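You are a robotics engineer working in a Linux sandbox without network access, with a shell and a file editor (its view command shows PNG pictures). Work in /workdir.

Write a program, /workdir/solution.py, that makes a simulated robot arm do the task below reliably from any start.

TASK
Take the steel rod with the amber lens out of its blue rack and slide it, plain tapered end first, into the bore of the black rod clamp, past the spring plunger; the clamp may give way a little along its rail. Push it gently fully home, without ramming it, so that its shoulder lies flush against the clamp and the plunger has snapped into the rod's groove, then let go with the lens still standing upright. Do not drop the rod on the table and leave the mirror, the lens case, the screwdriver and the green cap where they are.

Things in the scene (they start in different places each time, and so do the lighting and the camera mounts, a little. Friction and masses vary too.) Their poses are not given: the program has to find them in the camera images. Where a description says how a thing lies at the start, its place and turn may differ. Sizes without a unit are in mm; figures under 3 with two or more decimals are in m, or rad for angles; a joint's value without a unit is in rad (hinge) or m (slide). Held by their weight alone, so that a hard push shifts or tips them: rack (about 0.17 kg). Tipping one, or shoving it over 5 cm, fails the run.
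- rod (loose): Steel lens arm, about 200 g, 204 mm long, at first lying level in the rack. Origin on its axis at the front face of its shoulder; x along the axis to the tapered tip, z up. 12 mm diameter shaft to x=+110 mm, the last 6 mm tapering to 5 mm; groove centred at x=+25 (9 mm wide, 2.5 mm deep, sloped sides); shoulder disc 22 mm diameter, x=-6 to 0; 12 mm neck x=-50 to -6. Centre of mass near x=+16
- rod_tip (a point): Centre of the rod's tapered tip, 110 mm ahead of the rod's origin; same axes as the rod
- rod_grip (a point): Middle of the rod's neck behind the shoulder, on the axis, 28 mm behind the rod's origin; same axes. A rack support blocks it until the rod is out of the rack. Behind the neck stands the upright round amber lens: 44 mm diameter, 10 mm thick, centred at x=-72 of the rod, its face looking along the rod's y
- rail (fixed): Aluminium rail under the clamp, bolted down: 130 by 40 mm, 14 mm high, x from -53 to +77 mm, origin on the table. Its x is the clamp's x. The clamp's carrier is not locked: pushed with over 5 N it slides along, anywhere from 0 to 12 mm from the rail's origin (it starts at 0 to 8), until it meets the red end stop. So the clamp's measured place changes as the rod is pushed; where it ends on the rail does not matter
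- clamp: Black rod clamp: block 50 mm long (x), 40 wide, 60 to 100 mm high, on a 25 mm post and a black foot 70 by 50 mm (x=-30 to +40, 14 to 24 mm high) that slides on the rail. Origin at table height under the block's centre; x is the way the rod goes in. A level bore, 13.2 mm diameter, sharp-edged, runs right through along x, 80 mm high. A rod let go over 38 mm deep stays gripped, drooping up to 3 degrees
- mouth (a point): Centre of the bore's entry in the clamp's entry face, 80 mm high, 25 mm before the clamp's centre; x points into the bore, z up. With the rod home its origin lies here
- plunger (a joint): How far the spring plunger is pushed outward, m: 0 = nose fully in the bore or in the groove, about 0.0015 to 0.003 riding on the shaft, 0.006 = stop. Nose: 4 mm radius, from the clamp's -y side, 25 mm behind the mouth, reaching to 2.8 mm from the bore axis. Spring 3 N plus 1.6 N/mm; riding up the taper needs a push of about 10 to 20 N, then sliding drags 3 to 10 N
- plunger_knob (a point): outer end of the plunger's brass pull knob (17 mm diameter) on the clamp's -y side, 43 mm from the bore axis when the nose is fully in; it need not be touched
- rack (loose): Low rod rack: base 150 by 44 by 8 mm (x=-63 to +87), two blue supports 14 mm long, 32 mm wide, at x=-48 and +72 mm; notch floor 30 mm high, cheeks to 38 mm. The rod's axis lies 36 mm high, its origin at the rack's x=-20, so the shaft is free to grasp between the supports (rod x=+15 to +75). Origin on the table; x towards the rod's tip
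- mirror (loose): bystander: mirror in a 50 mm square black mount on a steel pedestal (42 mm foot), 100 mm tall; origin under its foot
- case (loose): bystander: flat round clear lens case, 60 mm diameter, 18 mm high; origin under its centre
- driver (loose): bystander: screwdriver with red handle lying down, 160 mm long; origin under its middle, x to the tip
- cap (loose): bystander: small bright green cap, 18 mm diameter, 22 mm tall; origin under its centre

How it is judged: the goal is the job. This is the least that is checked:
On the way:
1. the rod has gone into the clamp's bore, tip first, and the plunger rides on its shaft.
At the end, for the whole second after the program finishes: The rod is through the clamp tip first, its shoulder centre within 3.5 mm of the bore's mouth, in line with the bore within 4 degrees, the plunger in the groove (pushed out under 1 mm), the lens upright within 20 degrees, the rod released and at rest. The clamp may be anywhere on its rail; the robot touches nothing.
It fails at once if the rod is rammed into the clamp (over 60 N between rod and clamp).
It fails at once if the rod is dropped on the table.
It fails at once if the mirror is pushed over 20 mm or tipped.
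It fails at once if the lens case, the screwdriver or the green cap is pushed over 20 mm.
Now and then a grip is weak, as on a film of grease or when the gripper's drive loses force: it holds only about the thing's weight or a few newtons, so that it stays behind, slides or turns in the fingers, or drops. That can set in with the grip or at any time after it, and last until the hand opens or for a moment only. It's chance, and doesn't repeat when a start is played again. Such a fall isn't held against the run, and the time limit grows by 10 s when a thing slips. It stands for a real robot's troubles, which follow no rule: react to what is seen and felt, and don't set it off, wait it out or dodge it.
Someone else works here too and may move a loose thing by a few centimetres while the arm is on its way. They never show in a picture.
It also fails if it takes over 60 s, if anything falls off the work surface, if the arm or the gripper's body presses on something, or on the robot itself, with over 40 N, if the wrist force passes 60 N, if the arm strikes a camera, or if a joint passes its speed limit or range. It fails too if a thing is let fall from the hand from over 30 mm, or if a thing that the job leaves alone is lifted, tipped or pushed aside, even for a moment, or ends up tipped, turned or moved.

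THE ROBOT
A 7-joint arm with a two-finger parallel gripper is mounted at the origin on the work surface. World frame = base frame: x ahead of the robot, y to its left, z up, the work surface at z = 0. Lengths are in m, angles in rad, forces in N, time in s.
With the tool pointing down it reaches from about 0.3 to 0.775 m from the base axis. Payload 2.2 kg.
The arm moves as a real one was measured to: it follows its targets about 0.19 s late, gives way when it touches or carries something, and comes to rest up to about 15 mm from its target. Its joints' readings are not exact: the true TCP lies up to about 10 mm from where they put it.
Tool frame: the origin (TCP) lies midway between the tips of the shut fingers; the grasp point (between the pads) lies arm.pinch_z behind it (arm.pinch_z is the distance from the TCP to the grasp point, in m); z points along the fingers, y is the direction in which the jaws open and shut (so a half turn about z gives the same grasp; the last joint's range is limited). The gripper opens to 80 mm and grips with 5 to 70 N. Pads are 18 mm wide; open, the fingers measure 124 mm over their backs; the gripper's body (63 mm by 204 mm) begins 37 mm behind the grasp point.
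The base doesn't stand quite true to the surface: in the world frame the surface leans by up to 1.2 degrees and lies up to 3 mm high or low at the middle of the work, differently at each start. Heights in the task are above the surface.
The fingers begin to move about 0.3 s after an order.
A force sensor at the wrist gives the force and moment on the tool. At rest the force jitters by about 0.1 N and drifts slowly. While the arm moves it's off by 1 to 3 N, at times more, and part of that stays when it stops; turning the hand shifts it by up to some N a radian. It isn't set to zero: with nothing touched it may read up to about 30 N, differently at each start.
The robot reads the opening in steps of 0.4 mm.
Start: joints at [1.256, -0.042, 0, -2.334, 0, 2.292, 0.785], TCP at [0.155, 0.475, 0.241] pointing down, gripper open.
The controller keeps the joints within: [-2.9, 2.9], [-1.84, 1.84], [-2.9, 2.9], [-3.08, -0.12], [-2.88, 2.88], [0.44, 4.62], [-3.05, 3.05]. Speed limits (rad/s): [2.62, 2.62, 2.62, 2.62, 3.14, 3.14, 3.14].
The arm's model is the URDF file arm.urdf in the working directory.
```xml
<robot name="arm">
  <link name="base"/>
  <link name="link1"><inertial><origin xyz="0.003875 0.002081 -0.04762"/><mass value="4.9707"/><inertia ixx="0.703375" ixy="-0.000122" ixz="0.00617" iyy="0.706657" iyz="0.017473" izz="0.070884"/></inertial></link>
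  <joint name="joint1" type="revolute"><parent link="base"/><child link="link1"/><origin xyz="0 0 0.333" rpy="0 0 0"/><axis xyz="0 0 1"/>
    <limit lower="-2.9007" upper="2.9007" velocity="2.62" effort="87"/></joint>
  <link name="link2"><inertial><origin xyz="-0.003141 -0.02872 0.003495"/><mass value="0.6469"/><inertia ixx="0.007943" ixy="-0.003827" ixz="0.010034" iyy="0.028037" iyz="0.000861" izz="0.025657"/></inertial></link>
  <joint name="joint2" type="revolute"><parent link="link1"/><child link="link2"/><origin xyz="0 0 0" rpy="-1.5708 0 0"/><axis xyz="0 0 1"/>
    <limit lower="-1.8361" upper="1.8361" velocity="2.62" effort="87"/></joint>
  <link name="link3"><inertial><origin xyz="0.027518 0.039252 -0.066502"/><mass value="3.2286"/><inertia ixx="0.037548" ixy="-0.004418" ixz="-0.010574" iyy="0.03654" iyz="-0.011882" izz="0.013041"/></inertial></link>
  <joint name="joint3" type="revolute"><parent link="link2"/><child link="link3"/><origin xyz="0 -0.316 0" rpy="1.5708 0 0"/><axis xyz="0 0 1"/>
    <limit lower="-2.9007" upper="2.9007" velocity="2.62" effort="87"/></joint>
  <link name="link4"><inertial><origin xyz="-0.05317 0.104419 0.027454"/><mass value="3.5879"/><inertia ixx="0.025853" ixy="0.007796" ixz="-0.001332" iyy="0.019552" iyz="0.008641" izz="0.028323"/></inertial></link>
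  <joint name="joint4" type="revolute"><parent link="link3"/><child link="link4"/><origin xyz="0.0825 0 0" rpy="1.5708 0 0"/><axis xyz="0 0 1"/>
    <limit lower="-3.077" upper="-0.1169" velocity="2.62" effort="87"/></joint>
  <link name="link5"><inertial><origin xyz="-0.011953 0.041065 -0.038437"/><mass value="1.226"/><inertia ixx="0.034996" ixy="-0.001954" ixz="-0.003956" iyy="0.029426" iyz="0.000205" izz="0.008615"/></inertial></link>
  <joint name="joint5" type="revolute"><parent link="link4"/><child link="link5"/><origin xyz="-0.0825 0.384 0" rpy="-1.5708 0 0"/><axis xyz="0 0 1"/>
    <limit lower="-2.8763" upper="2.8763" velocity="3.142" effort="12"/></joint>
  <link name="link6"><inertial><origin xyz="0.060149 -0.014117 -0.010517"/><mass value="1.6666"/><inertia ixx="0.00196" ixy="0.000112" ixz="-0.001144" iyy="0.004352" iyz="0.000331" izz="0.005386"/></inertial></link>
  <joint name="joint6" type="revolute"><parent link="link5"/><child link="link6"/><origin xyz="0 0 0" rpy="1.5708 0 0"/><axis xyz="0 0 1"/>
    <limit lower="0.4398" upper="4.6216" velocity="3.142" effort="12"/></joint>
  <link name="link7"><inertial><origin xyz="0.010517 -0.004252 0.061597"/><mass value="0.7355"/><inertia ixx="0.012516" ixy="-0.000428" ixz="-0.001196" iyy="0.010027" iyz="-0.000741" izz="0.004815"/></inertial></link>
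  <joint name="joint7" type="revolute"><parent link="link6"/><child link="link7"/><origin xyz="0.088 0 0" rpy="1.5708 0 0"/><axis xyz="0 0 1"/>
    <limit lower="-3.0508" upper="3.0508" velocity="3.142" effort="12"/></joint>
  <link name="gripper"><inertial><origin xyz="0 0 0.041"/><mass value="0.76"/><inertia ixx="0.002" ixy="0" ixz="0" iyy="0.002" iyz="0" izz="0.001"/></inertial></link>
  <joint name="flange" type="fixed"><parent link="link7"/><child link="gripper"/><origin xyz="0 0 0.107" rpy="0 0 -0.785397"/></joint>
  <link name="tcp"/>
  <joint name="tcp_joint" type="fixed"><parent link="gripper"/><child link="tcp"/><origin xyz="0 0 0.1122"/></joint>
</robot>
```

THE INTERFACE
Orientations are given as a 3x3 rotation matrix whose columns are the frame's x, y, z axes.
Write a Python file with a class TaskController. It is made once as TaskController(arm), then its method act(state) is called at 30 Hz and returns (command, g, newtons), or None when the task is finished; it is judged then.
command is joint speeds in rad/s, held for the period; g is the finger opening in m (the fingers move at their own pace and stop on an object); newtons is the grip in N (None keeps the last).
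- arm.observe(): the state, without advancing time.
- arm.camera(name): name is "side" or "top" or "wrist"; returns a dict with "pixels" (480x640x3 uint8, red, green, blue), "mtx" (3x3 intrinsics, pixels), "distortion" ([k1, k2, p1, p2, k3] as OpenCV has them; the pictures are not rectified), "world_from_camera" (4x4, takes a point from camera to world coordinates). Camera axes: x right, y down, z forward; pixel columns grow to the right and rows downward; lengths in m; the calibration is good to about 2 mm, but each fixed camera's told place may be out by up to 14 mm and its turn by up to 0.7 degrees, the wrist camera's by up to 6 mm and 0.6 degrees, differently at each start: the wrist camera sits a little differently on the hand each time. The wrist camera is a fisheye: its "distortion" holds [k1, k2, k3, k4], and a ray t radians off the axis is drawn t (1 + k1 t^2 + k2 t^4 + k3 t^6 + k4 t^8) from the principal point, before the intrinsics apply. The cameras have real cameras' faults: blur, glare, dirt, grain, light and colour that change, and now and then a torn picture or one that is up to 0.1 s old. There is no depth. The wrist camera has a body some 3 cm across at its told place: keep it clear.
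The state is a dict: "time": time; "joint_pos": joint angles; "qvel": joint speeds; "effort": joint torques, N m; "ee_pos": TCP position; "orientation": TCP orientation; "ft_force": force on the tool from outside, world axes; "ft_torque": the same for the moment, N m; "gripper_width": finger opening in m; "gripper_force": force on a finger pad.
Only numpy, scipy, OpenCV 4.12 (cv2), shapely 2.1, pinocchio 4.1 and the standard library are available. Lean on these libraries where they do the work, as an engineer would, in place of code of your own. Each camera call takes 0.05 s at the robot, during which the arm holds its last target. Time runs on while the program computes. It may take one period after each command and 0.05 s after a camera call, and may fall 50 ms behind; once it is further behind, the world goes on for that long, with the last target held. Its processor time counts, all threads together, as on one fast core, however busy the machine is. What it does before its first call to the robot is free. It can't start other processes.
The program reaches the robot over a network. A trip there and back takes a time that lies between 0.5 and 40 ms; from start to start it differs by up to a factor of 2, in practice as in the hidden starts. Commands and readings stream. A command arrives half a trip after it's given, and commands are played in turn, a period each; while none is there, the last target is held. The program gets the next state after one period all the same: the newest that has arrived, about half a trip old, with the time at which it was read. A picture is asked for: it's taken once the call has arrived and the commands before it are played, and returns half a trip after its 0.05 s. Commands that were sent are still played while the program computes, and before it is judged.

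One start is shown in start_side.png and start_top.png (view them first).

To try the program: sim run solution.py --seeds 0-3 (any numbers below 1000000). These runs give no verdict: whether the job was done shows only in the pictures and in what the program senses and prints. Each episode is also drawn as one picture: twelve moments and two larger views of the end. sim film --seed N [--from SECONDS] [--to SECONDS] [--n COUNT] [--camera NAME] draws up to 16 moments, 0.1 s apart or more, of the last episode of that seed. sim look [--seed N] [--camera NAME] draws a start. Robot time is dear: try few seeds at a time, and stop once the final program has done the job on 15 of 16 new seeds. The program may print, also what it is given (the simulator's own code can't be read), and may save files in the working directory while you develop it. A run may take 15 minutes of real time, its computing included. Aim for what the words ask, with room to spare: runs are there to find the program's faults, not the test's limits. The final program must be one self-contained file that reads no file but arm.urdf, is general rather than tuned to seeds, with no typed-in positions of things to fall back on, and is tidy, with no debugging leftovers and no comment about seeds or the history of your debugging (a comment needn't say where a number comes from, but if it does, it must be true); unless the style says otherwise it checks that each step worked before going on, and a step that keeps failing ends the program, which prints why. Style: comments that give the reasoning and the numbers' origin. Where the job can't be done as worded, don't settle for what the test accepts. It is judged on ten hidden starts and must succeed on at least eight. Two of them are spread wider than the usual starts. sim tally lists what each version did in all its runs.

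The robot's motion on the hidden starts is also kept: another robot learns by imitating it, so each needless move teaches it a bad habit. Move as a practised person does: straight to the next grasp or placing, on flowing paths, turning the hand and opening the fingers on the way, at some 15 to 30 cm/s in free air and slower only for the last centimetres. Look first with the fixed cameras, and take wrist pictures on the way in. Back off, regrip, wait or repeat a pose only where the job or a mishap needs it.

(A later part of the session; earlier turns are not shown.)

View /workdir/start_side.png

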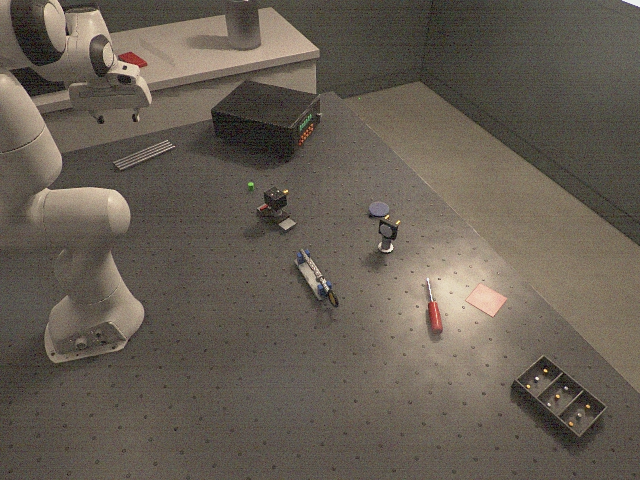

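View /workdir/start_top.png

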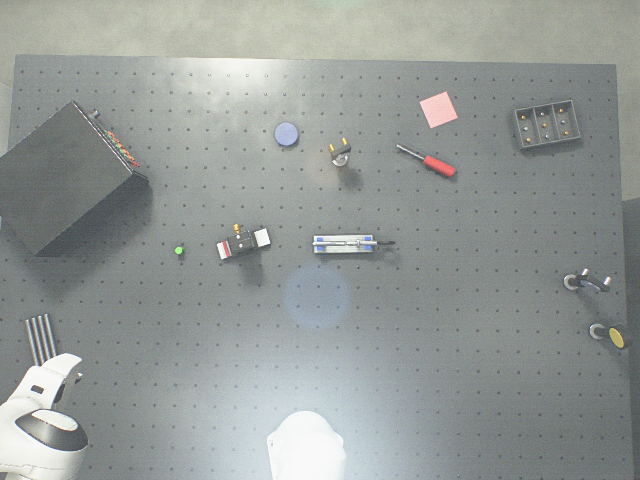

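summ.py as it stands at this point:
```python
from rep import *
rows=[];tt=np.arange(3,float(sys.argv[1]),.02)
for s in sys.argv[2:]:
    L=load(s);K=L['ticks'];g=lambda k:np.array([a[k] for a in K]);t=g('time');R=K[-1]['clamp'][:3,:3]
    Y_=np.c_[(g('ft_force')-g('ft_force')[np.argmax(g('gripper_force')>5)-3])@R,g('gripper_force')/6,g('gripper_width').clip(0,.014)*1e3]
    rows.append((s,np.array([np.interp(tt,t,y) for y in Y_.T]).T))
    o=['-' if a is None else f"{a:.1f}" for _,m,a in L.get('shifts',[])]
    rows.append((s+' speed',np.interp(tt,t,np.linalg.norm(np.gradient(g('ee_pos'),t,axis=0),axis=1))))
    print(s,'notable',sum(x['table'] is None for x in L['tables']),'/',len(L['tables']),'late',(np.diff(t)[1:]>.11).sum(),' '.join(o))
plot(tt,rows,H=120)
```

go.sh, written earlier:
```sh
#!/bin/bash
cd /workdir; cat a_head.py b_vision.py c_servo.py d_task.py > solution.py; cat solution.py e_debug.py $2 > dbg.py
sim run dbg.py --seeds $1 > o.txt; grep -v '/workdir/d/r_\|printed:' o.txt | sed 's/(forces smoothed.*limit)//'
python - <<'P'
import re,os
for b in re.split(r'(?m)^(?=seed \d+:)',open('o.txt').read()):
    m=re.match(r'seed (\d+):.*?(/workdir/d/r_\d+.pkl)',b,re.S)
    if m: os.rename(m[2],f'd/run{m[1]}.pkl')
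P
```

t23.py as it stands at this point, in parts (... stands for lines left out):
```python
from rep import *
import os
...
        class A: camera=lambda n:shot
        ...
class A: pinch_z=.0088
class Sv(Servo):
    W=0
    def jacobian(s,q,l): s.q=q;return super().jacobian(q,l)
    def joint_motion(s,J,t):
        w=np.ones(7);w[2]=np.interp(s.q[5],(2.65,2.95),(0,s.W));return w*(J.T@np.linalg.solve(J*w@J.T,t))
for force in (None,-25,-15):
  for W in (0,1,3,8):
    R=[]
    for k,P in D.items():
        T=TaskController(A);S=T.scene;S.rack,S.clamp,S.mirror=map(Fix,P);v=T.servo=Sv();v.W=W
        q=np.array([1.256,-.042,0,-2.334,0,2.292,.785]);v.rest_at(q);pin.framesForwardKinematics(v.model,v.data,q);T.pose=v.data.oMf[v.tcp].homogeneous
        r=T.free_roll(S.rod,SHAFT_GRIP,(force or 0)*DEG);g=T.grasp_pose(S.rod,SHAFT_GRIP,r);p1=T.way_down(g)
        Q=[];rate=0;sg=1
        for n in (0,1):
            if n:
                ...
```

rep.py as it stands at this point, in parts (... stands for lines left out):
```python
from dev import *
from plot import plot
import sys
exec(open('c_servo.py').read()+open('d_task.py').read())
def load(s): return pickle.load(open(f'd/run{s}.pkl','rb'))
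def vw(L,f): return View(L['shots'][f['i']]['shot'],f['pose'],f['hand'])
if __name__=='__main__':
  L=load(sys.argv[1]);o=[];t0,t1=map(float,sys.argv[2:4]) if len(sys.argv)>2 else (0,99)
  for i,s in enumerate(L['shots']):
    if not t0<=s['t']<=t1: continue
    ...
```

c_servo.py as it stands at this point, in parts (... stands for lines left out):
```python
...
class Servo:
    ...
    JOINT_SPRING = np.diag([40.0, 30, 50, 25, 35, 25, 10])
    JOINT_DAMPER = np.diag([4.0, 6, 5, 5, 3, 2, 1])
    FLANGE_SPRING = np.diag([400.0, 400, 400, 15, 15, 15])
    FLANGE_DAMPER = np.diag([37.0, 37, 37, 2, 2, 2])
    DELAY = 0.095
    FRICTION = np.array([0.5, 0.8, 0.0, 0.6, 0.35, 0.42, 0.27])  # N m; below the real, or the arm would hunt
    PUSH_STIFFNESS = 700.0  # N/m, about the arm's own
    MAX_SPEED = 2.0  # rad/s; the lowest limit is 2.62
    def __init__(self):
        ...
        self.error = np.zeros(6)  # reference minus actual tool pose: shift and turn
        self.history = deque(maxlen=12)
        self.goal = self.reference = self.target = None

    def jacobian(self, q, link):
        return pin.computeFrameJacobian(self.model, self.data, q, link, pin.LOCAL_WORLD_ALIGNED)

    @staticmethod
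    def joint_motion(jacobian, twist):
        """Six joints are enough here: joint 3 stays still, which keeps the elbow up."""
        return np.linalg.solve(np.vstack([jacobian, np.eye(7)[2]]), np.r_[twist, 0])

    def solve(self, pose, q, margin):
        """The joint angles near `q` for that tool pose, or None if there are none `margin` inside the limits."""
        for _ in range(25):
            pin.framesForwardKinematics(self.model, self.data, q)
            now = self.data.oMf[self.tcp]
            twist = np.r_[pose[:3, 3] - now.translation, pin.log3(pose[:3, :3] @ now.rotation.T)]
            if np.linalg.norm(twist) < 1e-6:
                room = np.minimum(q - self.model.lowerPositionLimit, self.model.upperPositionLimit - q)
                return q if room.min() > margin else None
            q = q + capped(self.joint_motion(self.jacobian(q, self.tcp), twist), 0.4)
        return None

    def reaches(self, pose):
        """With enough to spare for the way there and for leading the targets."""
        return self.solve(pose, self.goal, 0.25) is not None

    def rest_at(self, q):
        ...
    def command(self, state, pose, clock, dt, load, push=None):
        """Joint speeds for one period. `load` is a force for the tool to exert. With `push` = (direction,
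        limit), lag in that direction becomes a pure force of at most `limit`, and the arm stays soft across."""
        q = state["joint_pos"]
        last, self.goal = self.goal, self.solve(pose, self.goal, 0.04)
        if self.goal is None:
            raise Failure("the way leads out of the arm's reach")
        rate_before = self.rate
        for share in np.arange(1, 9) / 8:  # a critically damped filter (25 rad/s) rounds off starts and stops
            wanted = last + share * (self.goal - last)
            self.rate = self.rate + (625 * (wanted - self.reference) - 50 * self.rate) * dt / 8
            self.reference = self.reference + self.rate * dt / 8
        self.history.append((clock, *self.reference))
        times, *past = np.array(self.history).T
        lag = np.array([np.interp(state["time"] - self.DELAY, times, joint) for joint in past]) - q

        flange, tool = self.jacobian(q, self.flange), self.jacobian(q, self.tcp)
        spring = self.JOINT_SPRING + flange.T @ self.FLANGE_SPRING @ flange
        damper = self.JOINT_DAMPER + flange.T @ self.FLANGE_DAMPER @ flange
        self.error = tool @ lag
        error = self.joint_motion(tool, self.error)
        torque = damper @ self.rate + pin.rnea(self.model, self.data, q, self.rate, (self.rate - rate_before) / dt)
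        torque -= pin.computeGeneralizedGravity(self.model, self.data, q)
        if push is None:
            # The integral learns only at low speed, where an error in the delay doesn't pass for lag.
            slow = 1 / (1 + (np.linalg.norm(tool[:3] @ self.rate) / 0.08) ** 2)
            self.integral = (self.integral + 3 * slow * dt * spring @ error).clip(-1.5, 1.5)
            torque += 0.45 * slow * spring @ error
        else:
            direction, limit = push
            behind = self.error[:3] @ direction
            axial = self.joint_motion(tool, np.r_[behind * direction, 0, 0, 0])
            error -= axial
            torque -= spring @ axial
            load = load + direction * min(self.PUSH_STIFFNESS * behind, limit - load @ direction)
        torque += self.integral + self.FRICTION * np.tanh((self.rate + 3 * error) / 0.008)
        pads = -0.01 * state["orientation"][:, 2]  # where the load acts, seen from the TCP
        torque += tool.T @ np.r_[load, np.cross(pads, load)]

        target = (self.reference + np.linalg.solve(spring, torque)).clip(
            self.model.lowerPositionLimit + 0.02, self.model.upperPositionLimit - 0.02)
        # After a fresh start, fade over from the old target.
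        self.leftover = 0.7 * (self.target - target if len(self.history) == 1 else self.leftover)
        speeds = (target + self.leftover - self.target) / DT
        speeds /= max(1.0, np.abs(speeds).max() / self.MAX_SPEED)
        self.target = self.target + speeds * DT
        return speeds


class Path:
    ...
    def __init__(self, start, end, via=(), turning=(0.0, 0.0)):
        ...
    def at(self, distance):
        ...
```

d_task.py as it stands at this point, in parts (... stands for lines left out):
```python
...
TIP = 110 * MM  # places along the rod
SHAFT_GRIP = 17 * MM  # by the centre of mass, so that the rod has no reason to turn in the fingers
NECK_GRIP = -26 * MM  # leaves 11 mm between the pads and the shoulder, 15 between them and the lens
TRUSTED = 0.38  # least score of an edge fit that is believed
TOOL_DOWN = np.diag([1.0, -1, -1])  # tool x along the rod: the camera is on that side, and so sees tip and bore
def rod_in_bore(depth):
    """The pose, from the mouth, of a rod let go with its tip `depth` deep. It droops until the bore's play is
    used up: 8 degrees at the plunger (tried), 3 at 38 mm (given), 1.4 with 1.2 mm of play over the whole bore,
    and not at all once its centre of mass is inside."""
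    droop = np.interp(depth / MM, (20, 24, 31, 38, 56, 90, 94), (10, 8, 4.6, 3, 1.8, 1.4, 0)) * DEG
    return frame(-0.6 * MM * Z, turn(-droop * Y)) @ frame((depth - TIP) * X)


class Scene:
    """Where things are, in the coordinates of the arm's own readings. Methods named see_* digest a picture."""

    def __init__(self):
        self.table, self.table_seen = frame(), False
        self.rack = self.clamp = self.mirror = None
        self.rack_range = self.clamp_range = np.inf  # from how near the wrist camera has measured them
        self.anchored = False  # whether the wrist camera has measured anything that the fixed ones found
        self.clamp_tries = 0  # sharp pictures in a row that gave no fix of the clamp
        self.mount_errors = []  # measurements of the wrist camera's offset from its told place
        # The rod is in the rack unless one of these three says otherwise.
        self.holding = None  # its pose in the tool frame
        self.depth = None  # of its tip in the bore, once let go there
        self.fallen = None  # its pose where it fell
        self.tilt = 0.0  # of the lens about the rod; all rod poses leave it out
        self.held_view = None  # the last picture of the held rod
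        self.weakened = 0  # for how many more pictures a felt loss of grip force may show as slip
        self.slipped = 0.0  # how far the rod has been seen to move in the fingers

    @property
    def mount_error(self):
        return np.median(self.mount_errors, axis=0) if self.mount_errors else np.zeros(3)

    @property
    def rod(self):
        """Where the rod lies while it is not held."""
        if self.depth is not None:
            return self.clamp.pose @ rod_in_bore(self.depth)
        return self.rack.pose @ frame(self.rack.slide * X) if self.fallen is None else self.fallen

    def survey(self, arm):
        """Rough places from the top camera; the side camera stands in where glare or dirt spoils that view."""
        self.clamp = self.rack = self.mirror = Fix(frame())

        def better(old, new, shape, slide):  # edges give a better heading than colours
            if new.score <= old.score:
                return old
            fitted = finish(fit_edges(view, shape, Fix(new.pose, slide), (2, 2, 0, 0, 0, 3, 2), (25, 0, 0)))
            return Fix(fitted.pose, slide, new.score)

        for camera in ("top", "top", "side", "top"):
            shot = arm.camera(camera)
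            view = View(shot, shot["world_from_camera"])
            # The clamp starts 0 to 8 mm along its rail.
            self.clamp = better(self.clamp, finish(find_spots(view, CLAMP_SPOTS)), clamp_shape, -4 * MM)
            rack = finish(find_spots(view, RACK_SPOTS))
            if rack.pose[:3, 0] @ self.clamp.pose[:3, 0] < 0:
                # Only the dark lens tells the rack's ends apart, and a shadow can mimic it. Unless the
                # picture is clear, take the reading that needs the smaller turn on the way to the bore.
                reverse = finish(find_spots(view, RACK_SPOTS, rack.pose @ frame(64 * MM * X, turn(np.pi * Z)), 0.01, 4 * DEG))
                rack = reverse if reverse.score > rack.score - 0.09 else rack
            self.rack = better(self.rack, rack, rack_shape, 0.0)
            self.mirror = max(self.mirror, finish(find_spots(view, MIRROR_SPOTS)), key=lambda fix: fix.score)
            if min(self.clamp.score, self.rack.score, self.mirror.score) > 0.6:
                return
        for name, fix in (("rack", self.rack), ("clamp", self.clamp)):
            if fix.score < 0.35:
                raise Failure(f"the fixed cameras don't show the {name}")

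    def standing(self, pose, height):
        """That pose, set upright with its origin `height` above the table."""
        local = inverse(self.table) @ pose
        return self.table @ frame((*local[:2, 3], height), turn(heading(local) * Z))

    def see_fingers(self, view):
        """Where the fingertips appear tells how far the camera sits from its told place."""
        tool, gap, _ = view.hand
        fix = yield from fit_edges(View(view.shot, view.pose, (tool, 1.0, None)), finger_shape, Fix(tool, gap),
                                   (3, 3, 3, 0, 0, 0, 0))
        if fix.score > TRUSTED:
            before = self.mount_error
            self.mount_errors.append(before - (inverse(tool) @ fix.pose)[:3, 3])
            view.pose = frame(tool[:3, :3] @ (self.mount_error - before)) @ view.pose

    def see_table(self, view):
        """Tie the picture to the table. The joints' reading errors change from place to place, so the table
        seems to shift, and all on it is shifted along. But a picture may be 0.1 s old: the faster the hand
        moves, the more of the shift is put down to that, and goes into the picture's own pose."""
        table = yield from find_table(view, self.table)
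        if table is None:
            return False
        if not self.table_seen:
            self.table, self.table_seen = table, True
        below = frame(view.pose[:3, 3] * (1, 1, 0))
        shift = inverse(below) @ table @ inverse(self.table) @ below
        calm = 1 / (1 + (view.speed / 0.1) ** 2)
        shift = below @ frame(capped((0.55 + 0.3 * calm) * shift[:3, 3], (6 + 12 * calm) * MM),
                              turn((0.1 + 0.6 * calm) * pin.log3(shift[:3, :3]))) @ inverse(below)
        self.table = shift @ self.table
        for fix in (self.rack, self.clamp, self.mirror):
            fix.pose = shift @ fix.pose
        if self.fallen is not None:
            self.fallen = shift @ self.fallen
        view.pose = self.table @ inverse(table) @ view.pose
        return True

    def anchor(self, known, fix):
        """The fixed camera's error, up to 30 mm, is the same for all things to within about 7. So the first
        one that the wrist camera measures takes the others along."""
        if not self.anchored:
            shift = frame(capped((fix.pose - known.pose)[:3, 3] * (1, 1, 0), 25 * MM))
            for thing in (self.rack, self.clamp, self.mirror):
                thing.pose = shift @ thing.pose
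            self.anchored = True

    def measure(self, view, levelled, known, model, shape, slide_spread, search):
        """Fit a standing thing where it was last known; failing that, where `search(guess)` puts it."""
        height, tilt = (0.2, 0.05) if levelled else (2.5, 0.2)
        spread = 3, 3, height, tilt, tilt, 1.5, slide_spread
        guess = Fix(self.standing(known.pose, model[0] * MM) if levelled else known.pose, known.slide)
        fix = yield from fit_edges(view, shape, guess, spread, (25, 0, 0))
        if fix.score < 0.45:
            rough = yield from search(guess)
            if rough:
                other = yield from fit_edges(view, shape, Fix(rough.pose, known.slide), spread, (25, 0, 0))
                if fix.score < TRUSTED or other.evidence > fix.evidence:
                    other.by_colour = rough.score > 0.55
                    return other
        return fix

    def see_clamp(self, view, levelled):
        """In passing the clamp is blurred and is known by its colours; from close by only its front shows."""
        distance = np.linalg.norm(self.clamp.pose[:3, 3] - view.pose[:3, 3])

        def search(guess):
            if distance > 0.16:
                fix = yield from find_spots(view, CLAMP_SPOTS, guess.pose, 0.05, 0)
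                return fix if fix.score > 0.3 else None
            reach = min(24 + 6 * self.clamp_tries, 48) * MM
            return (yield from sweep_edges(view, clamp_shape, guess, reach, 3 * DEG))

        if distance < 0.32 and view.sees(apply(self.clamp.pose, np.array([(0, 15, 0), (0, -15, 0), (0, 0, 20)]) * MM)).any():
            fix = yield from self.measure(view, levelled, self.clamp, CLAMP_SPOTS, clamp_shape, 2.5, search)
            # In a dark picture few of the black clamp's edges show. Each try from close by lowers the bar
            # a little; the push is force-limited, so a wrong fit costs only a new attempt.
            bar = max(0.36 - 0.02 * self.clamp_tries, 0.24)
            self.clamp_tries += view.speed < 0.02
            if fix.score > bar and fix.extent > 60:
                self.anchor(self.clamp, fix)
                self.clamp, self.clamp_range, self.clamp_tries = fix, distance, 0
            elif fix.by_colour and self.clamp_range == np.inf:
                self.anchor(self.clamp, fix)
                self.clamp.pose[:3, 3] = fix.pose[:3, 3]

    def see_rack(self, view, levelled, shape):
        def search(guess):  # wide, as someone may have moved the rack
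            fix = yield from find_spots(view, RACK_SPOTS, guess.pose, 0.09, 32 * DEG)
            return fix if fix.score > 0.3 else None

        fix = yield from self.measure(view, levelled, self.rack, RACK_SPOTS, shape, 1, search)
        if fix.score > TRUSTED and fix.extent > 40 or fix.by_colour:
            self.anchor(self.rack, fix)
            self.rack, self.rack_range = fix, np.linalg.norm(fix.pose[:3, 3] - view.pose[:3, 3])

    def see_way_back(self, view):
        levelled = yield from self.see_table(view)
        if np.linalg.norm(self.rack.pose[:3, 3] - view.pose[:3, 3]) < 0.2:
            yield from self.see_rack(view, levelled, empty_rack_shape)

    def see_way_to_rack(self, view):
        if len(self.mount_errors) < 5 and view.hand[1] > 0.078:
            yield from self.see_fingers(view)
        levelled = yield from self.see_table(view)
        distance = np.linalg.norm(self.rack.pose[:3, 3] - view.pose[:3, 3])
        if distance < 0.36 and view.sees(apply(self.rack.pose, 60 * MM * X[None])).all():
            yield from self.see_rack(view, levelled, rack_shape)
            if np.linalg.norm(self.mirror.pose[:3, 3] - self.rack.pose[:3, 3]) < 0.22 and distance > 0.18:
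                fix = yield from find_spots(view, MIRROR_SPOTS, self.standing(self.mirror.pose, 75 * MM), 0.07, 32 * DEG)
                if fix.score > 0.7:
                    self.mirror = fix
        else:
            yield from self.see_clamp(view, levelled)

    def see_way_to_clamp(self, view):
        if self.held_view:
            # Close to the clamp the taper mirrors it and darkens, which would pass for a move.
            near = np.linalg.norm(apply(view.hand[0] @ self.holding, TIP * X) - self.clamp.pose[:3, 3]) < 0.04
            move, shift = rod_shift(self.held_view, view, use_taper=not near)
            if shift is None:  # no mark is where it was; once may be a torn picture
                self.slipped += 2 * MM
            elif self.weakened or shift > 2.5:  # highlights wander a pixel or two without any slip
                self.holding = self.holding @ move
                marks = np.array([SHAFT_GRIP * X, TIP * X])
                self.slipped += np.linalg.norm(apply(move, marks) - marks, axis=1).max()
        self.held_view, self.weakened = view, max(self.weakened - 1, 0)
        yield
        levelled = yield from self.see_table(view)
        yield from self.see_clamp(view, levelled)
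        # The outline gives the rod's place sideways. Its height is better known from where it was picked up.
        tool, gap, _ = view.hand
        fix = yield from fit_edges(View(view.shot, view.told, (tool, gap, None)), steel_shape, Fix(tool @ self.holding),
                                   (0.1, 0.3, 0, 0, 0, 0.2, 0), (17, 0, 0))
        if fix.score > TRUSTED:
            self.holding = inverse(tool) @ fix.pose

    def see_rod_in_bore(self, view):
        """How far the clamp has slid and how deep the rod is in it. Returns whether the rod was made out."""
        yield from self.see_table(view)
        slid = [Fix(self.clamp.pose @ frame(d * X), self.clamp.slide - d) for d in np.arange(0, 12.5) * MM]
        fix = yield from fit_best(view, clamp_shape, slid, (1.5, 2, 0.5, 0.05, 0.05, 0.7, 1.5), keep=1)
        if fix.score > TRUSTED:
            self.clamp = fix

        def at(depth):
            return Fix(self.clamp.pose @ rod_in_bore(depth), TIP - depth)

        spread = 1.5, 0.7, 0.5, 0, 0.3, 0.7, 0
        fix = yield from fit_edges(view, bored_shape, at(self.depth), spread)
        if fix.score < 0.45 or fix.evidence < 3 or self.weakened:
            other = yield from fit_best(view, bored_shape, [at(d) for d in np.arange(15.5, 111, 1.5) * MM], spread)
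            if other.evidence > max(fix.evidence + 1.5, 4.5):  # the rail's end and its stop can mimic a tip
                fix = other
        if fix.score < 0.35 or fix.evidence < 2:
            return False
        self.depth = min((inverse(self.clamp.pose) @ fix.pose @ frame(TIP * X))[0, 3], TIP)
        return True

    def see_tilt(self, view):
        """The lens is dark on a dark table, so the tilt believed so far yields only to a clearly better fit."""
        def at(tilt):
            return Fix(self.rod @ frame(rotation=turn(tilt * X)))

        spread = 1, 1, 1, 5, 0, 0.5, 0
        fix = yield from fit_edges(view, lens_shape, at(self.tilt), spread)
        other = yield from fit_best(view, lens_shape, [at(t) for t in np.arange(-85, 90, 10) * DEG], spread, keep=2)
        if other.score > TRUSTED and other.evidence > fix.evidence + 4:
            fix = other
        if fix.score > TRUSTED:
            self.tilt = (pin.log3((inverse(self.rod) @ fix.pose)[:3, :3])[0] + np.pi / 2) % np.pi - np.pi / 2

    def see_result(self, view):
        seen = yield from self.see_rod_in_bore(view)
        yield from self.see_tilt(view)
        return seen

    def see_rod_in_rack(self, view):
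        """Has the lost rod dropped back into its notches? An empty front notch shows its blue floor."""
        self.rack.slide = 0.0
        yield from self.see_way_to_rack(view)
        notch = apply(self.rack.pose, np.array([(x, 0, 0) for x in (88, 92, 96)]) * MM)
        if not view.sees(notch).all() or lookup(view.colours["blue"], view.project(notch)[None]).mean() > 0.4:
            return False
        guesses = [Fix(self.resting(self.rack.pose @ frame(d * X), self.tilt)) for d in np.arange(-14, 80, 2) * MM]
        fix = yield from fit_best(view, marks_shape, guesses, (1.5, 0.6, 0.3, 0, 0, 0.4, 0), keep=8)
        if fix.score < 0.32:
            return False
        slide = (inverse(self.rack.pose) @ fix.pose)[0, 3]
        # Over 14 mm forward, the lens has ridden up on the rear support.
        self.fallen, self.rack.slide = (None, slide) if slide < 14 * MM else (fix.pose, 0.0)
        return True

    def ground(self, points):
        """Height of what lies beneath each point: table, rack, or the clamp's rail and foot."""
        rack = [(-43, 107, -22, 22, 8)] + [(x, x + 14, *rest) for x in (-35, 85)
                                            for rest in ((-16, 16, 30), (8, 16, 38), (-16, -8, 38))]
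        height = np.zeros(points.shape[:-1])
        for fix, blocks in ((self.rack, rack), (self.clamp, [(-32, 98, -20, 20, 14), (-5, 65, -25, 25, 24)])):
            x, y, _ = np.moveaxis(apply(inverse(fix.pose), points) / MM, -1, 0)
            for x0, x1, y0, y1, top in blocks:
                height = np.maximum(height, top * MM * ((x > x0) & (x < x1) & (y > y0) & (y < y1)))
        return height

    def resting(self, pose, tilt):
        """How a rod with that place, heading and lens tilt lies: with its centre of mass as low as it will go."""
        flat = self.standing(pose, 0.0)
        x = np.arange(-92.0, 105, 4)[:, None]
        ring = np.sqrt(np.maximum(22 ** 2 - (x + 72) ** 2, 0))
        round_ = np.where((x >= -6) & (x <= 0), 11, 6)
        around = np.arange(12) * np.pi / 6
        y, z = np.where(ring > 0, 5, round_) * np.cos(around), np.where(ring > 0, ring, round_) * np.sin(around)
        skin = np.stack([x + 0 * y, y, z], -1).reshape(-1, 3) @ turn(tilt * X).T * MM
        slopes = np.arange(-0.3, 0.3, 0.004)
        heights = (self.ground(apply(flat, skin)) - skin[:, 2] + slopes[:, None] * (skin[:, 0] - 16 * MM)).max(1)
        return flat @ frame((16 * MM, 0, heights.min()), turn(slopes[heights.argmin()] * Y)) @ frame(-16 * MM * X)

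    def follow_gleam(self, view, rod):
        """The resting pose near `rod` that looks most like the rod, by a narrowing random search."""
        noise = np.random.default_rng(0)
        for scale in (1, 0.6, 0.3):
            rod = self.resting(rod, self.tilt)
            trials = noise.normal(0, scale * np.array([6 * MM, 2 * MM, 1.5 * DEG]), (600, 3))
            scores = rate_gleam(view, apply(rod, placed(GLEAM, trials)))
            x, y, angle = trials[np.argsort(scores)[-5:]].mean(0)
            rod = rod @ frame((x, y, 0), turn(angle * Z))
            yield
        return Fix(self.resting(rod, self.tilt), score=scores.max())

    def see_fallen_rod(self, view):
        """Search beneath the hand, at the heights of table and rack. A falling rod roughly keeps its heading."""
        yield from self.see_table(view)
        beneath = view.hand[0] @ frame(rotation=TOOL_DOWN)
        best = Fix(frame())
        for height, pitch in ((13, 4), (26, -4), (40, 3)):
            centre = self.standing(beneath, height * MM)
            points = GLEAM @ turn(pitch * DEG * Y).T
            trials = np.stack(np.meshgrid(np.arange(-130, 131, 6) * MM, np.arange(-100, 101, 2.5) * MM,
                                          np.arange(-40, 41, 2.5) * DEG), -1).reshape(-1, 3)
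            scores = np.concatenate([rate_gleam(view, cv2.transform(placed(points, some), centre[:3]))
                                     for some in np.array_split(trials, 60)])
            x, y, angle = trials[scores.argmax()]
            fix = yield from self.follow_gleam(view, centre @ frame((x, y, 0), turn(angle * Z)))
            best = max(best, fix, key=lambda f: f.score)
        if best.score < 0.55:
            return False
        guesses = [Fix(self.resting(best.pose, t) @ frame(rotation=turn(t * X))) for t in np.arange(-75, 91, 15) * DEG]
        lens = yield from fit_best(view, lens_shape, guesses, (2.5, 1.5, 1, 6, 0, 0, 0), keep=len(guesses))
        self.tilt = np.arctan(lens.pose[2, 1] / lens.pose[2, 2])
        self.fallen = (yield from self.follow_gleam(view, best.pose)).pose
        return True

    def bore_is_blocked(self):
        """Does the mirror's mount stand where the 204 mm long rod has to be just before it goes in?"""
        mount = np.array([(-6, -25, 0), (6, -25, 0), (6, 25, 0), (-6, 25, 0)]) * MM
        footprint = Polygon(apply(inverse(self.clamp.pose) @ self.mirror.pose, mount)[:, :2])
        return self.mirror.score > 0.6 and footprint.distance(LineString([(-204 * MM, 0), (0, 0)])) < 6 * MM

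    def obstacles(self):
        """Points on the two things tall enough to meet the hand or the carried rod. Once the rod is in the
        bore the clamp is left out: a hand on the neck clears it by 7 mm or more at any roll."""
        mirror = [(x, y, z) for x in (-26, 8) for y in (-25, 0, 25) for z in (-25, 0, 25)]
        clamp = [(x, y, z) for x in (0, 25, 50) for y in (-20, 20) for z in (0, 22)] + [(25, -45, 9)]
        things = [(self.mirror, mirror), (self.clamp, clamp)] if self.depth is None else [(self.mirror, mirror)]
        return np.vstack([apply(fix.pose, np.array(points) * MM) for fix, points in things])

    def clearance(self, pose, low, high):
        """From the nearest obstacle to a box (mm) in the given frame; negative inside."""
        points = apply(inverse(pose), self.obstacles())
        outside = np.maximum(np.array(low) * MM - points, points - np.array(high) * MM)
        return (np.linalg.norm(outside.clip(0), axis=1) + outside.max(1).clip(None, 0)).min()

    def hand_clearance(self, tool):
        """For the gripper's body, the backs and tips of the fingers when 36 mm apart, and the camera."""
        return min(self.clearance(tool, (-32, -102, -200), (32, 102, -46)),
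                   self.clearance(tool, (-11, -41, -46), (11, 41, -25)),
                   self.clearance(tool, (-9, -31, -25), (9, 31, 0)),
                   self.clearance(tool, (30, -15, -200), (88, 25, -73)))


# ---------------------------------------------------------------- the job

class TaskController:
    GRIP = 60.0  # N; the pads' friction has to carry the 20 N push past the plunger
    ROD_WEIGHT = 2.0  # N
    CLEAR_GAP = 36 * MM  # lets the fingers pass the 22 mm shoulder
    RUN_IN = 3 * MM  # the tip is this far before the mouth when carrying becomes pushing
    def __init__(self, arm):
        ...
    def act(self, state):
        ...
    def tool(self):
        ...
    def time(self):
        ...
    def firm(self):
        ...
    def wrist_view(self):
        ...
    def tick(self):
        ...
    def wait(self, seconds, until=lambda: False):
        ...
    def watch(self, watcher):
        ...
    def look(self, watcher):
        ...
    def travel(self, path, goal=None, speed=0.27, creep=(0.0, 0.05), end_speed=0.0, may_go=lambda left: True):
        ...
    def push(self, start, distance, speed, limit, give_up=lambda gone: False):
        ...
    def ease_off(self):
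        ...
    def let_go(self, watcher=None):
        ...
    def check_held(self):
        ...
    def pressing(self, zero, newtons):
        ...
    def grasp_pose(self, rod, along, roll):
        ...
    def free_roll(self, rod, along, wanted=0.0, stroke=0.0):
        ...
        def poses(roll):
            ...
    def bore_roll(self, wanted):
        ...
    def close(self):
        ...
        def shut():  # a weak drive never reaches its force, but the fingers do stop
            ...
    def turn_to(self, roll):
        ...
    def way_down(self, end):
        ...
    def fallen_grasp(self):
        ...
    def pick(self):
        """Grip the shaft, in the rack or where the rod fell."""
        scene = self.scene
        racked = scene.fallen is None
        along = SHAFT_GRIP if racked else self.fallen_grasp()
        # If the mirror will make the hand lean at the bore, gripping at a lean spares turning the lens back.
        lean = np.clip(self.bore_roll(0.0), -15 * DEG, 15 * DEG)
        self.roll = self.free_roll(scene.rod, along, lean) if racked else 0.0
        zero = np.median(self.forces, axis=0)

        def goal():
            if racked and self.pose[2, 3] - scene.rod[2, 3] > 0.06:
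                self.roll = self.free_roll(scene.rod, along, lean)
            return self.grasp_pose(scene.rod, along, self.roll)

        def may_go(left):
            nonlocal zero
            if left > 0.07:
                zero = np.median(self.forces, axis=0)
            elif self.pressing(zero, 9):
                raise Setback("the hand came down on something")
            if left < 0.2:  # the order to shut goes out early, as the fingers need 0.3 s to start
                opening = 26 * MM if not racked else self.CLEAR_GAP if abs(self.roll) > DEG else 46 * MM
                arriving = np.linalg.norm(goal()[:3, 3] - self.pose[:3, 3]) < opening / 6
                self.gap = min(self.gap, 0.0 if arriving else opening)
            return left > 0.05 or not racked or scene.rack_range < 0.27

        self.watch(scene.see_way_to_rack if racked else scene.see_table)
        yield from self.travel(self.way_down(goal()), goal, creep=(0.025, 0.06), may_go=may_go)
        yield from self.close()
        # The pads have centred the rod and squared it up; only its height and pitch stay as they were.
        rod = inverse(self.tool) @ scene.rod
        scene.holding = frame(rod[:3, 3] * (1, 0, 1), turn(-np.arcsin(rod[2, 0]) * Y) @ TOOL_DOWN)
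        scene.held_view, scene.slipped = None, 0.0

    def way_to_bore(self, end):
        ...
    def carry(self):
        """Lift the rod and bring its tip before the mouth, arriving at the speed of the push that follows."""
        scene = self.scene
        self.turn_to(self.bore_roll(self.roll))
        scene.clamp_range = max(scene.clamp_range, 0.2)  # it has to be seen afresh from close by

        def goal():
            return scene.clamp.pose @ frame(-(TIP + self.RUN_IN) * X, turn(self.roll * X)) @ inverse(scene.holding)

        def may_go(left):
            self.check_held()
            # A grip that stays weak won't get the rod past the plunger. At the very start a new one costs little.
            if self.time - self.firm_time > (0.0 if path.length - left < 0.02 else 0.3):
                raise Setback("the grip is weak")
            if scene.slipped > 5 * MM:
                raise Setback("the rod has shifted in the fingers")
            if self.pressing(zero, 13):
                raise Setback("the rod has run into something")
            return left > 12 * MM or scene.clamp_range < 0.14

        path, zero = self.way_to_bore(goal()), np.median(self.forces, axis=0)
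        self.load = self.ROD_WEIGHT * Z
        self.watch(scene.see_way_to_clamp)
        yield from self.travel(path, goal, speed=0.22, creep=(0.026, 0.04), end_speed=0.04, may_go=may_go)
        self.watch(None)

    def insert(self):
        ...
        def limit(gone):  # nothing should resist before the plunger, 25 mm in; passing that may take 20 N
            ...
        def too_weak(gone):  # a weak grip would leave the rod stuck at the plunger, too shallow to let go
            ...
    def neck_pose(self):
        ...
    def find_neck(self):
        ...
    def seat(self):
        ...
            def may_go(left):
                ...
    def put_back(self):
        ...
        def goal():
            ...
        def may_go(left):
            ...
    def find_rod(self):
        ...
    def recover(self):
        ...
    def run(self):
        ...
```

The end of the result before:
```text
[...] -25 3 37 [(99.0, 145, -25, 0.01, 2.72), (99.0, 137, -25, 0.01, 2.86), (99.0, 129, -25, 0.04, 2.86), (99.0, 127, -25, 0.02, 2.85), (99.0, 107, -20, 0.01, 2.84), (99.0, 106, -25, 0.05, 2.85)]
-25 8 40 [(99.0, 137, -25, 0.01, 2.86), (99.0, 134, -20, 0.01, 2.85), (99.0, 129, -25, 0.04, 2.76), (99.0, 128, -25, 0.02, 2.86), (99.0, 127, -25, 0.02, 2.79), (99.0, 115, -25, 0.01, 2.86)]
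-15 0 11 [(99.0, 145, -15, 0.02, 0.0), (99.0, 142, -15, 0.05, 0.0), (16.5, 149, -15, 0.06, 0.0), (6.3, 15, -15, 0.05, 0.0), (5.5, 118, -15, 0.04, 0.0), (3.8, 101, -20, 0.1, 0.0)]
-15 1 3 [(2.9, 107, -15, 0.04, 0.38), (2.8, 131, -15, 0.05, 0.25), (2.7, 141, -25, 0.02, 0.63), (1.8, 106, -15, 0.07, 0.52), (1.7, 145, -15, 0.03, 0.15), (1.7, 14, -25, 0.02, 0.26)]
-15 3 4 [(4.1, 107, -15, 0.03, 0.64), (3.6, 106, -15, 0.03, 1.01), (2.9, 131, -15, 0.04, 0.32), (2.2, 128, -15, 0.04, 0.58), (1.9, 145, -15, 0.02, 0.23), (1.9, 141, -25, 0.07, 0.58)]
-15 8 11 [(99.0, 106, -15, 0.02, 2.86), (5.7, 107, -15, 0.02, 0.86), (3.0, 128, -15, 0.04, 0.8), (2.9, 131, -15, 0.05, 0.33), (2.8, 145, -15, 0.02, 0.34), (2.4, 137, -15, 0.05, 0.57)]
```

```bash
cd /workdir && python - <<'E'
s=open('t23.py').read()
i=s.index('    def joint_motion');j=s.index('for force')
s=s[:i]+'''    def joint_motion(s,J,t):
        n=np.linalg.svd(J)[2][-1];row=n*(0,0,1,0,np.interp(s.q[5],(2.5,2.9),(0,s.W)),0,0)
        return np.linalg.solve(np.vstack([J,row]),np.r_[t,-row@s.q])
'''+s[j:]
open('t23.py','w').write(s.replace('(0,1,3,8)','(.5,1,3,8)'))
E
python t23.py
```

```text
None 0.5 0 [(1.6, 141, -25, 0.08, 0.51), (1.5, 14, -25, 0.11, 0.47), (1.2, 148, -25, 0.09, 0.21), (1.1, 101, -20, 0.13, 0.24), (1.0, 157, 0, 0.18, 0.0), (0.9, 154, 0, 0.21, 0.0)]
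None 1 0 [(1.7, 141, -25, 0.09, 0.51), (1.5, 14, -25, 0.12, 0.49), (1.4, 148, -25, 0.09, 0.24), (1.1, 101, -20, 0.13, 0.27), (1.0, 157, 0, 0.18, 0.0), (0.9, 154, 0, 0.21, 0.0)]
None 3 2 [(4.0, 14, -25, 0.08, 0.77), (3.6, 141, -25, 0.09, 0.75), (1.5, 148, -25, 0.09, 0.27), (1.1, 101, -20, 0.13, 0.35), (1.0, 157, 0, 0.18, 0.0), (0.9, 154, 0, 0.21, 0.0)]
None 8 3 [(31.9, 141, -25, 0.04, 1.23), (22.4, 14, -25, 0.04, 1.16), (2.7, 148, -25, 0.1, 0.38), (1.7, 101, -20, 0.13, 0.46), (1.0, 157, 0, 0.18, 0.0), (0.9, 154, 0, 0.21, 0.0)]
-25 0.5 29 [(99.0, 154, -25, 0.07, 0.82), (99.0, 138, -25, 0.05, 0.43), (99.0, 134, -25, 0.02, 0.27), (99.0, 133, -25, 0.07, 0.73), (99.0, 128, -25, 0.03, 0.24), (99.0, 126, -25, 0.06, 0.55)]
-25 1 26 [(99.0, 133, -25, 0.06, 0.73), (99.0, 130, -25, 0.06, 0.69), (99.0, 129, -25, 0.07, 0.66), (99.0, 128, -25, 0.02, 1.91), (99.0, 114, -25, 0.07, 0.69), (99.0, 107, -25, 0.01, 0.61)]
-25 3 42 [(99.0, 157, -25, 0.1, 0.61), (99.0, 155, -25, 0.06, 0.56), (99.0, 154, -25, 0.03, 2.45), (99.0, 153, -25, 0.08, 0.7), (99.0, 151, -25, 0.09, 0.57), (99.0, 145, -25, 0.07, 0.6)]
-25 8 48 [(99.0, 157, -25, 0.04, 2.56), (99.0, 155, -25, 0.02, 2.66), (99.0, 154, -25, 0.02, 2.46), (99.0, 152, -25, 0.03, 2.77), (99.0, 151, -25, 0.03, 2.62), (99.0, 144, -25, 0.06, 0.51)]
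-15 0.5 6 [(10.2, 106, -15, 0.1, 0.54), (4.1, 2, -15, 0.07, 0.44), (2.8, 103, -15, 0.09, 0.44), (2.3, 154, -15, 0.09, 0.41), (2.3, 107, -15, 0.07, 0.23), (2.2, 128, -15, 0.09, 0.32)]
-15 1 4 [(5.6, 106, -15, 0.09, 0.6), (3.8, 2, -15, 0.07, 0.48), (3.2, 154, -15, 0.09, 0.5), (2.1, 107, -15, 0.07, 0.25), (2.0, 103, -15, 0.09, 0.49), (1.9, 102, -15, 0.04, 0.3)]
-15 3 9 [(17.1, 106, -15, 0.05, 0.89), (5.8, 2, -15, 0.05, 0.59), (5.6, 103, -15, 0.09, 0.68), (4.0, 14, -25, 0.08, 0.77), (3.6, 141, -25, 0.09, 0.75), (3.4, 107, -15, 0.06, 0.31)]
-15 8 23 [(99.0, 106, -15, 0.03, 2.81), (38.7, 103, -15, 0.04, 1.22), (31.9, 141, -25, 0.04, 1.23), (22.4, 14, -25, 0.04, 1.16), (10.5, 2, -15, 0.04, 0.78), (7.6, 128, -15, 0.06, 0.65)]
```

```bash
cd /workdir && python - <<'E'
def sub(f,a,b):
    s=open(f).read();assert s.count(a)==1,(a,s.count(a));open(f,'w').write(s.replace(a,b))
c='c_servo.py'
s=open(c).read();i=s.index('    @staticmethod');j=s.index('    def solve')
open(c,'w').write(s[:i]+'''    def joint_motion(self, q, twist, settling=0.0):
        """Six joints are enough for a hand that points down: joint 3 stays still, which keeps the elbow up.
        A leaning hand can stretch the wrist (joint 6 near pi), where joint 5 would have to spin, so there the
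        two share the work. The elbow may swing by `settling` more towards where both are least turned."""
        jacobian = self.jacobian(q, self.tcp)
        swing = np.linalg.svd(jacobian)[2][-1]  # the joint motion that leaves the tool still
        row = swing * (0, 0, 1, 0, np.interp(q[5], self.RG, (0, 1)), 0, 0)
        row /= row @ swing
        return np.linalg.solve(np.vstack([jacobian, row]), np.r_[twist, np.clip(-row @ q, -settling, settling)])

'''+s[j:])
sub(c,"self.joint_motion(self.jacobian(q, self.tcp), twist)","self.joint_motion(q, twist, self.G * np.linalg.norm(twist))")
sub(c,"self.joint_motion(tool, self.error)","self.joint_motion(q, self.error)")
sub(c,"self.joint_motion(tool, np.r_","self.joint_motion(q, np.r_")
sub(c,'''        """With enough to spare for the way there and for leading the targets."""
        return self.solve(pose, self.goal, 0.25) is not None
''','''        """With enough to spare for the way there and for leading the targets, and not near a singularity
        (the Jacobian's least gain is about 0.2 in ordinary poses)."""
        q = self.solve(pose, self.goal, 0.25)
        return q is not None and np.linalg.norm(self.jacobian(q, self.tcp), -2) > self.SG
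''')
s=open('t23.py').read()
i=s.index('class Sv');j=s.index('for force')
s=s[:i]+s[j:]
open('t23.py','w').write(s.replace('(.5,1,3,8)','[(rg,g,sg) for rg in((2.5,2.9),(2.7,3.)) for g in(1.5,3) for sg in (.085,.1)]').replace('Sv();v.W=W','Servo();v.RG,v.G,v.SG=W').replace('[:6]','[:4]'))
E
python t23.py
```

```text
None ((2.5, 2.9), 1.5, 0.085) 0 [(1.9, 141, -25, 0.09, 0.5), (1.5, 14, -25, 0.11, 0.44), (1.4, 148, -25, 0.09, 0.24), (1.1, 101, -20, 0.13, 0.27)]
None ((2.5, 2.9), 1.5, 0.1) 0 [(1.5, 14, -25, 0.11, 0.44), (1.4, 141, -25, 0.11, 0.34), (1.1, 101, -20, 0.13, 0.27), (1.0, 157, 0, 0.18, 0.0)]
None ((2.5, 2.9), 3, 0.085) 0 [(1.7, 141, -25, 0.09, 0.51), (1.5, 14, -25, 0.11, 0.48), (1.4, 148, -25, 0.09, 0.24), (1.1, 101, -20, 0.13, 0.28)]
None ((2.5, 2.9), 3, 0.1) 0 [(1.5, 14, -25, 0.11, 0.48), (1.4, 141, -25, 0.11, 0.43), (1.1, 101, -20, 0.13, 0.28), (1.0, 157, 0, 0.18, 0.0)]
None ((2.7, 3.0), 1.5, 0.085) 0 [(1.9, 141, -25, 0.09, 0.5), (1.5, 14, -25, 0.11, 0.44), (1.4, 148, -25, 0.09, 0.24), (1.1, 101, -20, 0.13, 0.19)]
None ((2.7, 3.0), 1.5, 0.1) 0 [(1.5, 14, -25, 0.11, 0.44), (1.4, 141, -25, 0.11, 0.34), (1.1, 101, -20, 0.13, 0.19), (1.0, 157, 0, 0.18, 0.0)]
None ((2.7, 3.0), 3, 0.085) 0 [(1.7, 141, -25, 0.09, 0.51), (1.5, 14, -25, 0.11, 0.48), (1.4, 148, -25, 0.09, 0.24), (1.1, 101, -20, 0.13, 0.24)]
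None ((2.7, 3.0), 3, 0.1) 0 [(1.5, 14, -25, 0.11, 0.48), (1.4, 141, -25, 0.11, 0.41), (1.1, 101, -20, 0.13, 0.24), (1.0, 157, 0, 0.18, 0.0)]
-25 ((2.5, 2.9), 1.5, 0.085) 14 [(99.0, 118, -25, 0.0, 2.69), (99.0, 106, -25, 0.03, 2.85), (23.9, 107, -25, 0.0, 2.43), (12.9, 137, -25, 0.01, 0.69)]
-25 ((2.5, 2.9), 1.5, 0.1) 14 [(99.0, 118, -25, 0.0, 2.69), (99.0, 106, -25, 0.03, 2.85), (23.9, 107, -25, 0.0, 2.43), (12.9, 137, -25, 0.01, 0.69)]
-25 ((2.5, 2.9), 3, 0.085) 18 [(99.0, 118, -25, 0.0, 2.68), (99.0, 107, -25, 0.0, 2.84), (99.0, 15, -25, 0.01, 2.26), (12.9, 137, -25, 0.01, 0.66)]
-25 ((2.5, 2.9), 3, 0.1) 17 [(99.0, 118, -25, 0.0, 2.68), (99.0, 107, -25, 0.0, 2.84), (99.0, 15, -25, 0.01, 2.26), (12.9, 137, -25, 0.01, 0.66)]
-25 ((2.7, 3.0), 1.5, 0.085) 13 [(99.0, 118, -25, 0.0, 2.69), (99.0, 106, -25, 0.03, 2.85), (24.2, 107, -25, 0.0, 2.43), (12.9, 137, -25, 0.01, 0.69)]
-25 ((2.7, 3.0), 1.5, 0.1) 11 [(99.0, 118, -25, 0.0, 2.69), (99.0, 106, -25, 0.03, 2.85), (24.2, 107, -25, 0.0, 2.43), (12.9, 137, -25, 0.01, 0.69)]
-25 ((2.7, 3.0), 3, 0.085) 18 [(99.0, 118, -25, 0.0, 2.68), (99.0, 107, -25, 0.0, 2.84), (99.0, 15, -25, 0.01, 2.26), (12.9, 137, -25, 0.01, 0.66)]
-25 ((2.7, 3.0), 3, 0.1) 18 [(99.0, 118, -25, 0.0, 2.68), (99.0, 107, -25, 0.0, 2.84), (99.0, 15, -25, 0.01, 2.26), (12.9, 137, -25, 0.01, 0.66)]
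-15 ((2.5, 2.9), 1.5, 0.085) 0 [(1.9, 141, -25, 0.09, 0.5), (1.5, 14, -25, 0.11, 0.44), (1.4, 157, -15, 0.12, 0.25), (1.4, 148, -25, 0.09, 0.24)]
-15 ((2.5, 2.9), 1.5, 0.1) 0 [(1.5, 14, -25, 0.11, 0.44), (1.4, 157, -15, 0.12, 0.25), (1.4, 141, -25, 0.11, 0.34), (1.4, 122, -15, 0.13, 0.28)]
-15 ((2.5, 2.9), 3, 0.085) 0 [(1.7, 141, -25, 0.09, 0.51), (1.5, 14, -25, 0.11, 0.48), (1.4, 157, -15, 0.12, 0.25), (1.4, 148, -25, 0.09, 0.24)]
-15 ((2.5, 2.9), 3, 0.1) 0 [(1.5, 14, -25, 0.11, 0.48), (1.4, 157, -15, 0.12, 0.25), (1.4, 141, -25, 0.11, 0.43), (1.3, 154, -15, 0.14, 0.41)]
-15 ((2.7, 3.0), 1.5, 0.085) 0 [(1.9, 141, -25, 0.09, 0.5), (1.5, 157, -15, 0.12, 0.25), (1.5, 122, -15, 0.13, 0.28), (1.5, 14, -25, 0.11, 0.44)]
-15 ((2.7, 3.0), 1.5, 0.1) 0 [(1.5, 157, -15, 0.12, 0.25), (1.5, 122, -15, 0.13, 0.28), (1.5, 14, -25, 0.11, 0.44), (1.4, 141, -25, 0.11, 0.34)]
-15 ((2.7, 3.0), 3, 0.085) 0 [(1.7, 141, -25, 0.09, 0.51), (1.5, 157, -15, 0.12, 0.25), (1.5, 14, -25, 0.11, 0.48), (1.4, 148, -25, 0.09, 0.24)]
-15 ((2.7, 3.0), 3, 0.1) 0 [(1.5, 157, -15, 0.12, 0.25), (1.5, 14, -25, 0.11, 0.48), (1.4, 141, -25, 0.11, 0.41), (1.3, 154, -15, 0.14, 0.34)]
```

```bash
cd /workdir && sed -i 's/self.RG/(2.7, 3.0)/; s/self.G \*/1.5 */; s/self.SG/0.085/' c_servo.py && python - <<'E'
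def sub(f,a,b):
    s=open(f).read();assert s.count(a)==1,(a,s.count(a));open(f,'w').write(s.replace(a,b))
sub('d_task.py',"self.turn_to(self.bore_roll(self.roll))","self.turn_to(self.bore_roll(np.clip(self.roll, -self.EASY_LEAN, self.EASY_LEAN)))")
sub('d_task.py',"np.clip(self.bore_roll(0.0), -15 * DEG, 15 * DEG)","np.clip(self.bore_roll(0.0), -self.EASY_LEAN, self.EASY_LEAN)")
sub('d_task.py',"    RUN_IN = 3","    EASY_LEAN = 15 * DEG  # more takes the hand's low end near the table and the wrist near its singularity\n    RUN_IN = 3")
s=open('t23.py').read()
open('t23.py','w').write(s.replace('[(rg,g,sg) for rg in((2.5,2.9),(2.7,3.)) for g in(1.5,3) for sg in (.085,.1)]','[(0,0,0)]').replace('(None,-25,-15)','(None,-25,25)').replace('[:4]','[:7]'))
E
python t23.py; ./go.sh 14,141; python summ.py 20 14 141
```

View /workdir/p.png

```text
None (0, 0, 0) 0 [(1.9, 141, -25, 0.09, 0.5), (1.5, 14, -25, 0.11, 0.44), (1.4, 148, -25, 0.09, 0.24), (1.1, 101, -20, 0.13, 0.19), (1.0, 157, 0, 0.18, 0.0), (0.9, 154, 0, 0.21, 0.0), (0.9, 153, 0, 0.19, 0.0)]
-25 (0, 0, 0) 13 [(99.0, 118, -25, 0.0, 2.69), (99.0, 106, -25, 0.03, 2.85), (24.2, 107, -25, 0.0, 2.43), (12.9, 137, -25, 0.01, 0.69), (10.5, 100, -25, 0.01, 0.58), (8.0, 128, -25, 0.01, 2.35), (7.0, 134, -25, 0.01, 0.66)]
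25 (0, 0, 0) 0 [(1.9, 141, -25, 0.09, 0.5), (1.5, 14, -25, 0.11, 0.44), (1.4, 158, 20, 0.09, 0.0), (1.4, 148, -25, 0.09, 0.24), (1.2, 3, 25, 0.1, 0.0), (1.1, 145, 25, 0.14, 0.0), (1.1, 140, 25, 0.1, 0.0)]
seed 14: ran (14.98 s, 0.74 s of it while the program computed)
  peaks : {'wrist_N': 14.35, 'joint_speed': 0.63}
    0.0:pick 4.7:carry 6.7:insert 9.1:seat The rod is home (seen): shoulder 0.0 mm from the clamp, lens 2 degrees from upright.
    13.3: 
seed 141: ran (16.23 s, 0.69 s of it while the program computed)
  peaks : {'wrist_N': 15.26, 'joint_speed': 0.56}
    0.0:pick 4.9:carry 7.6:insert 9.9:seat The rod is home (only felt): shoulder 0.0 mm from the clamp, lens 4 degrees from upright.
    14.4: 
seed 14 drawn, picture: /workdir/pics/film_60_14.png
seed 141 drawn, picture: /workdir/pics/film_60_141.png
2 run
14 notable 0 / 26 late 3 0.1 0.8 0.1 0.2 0.0 0.0 0.0
141 notable 0 / 31 late 2 0.4 0.1 0.3 0.4 0.1 0.0 0.0 0.0 0.0
```

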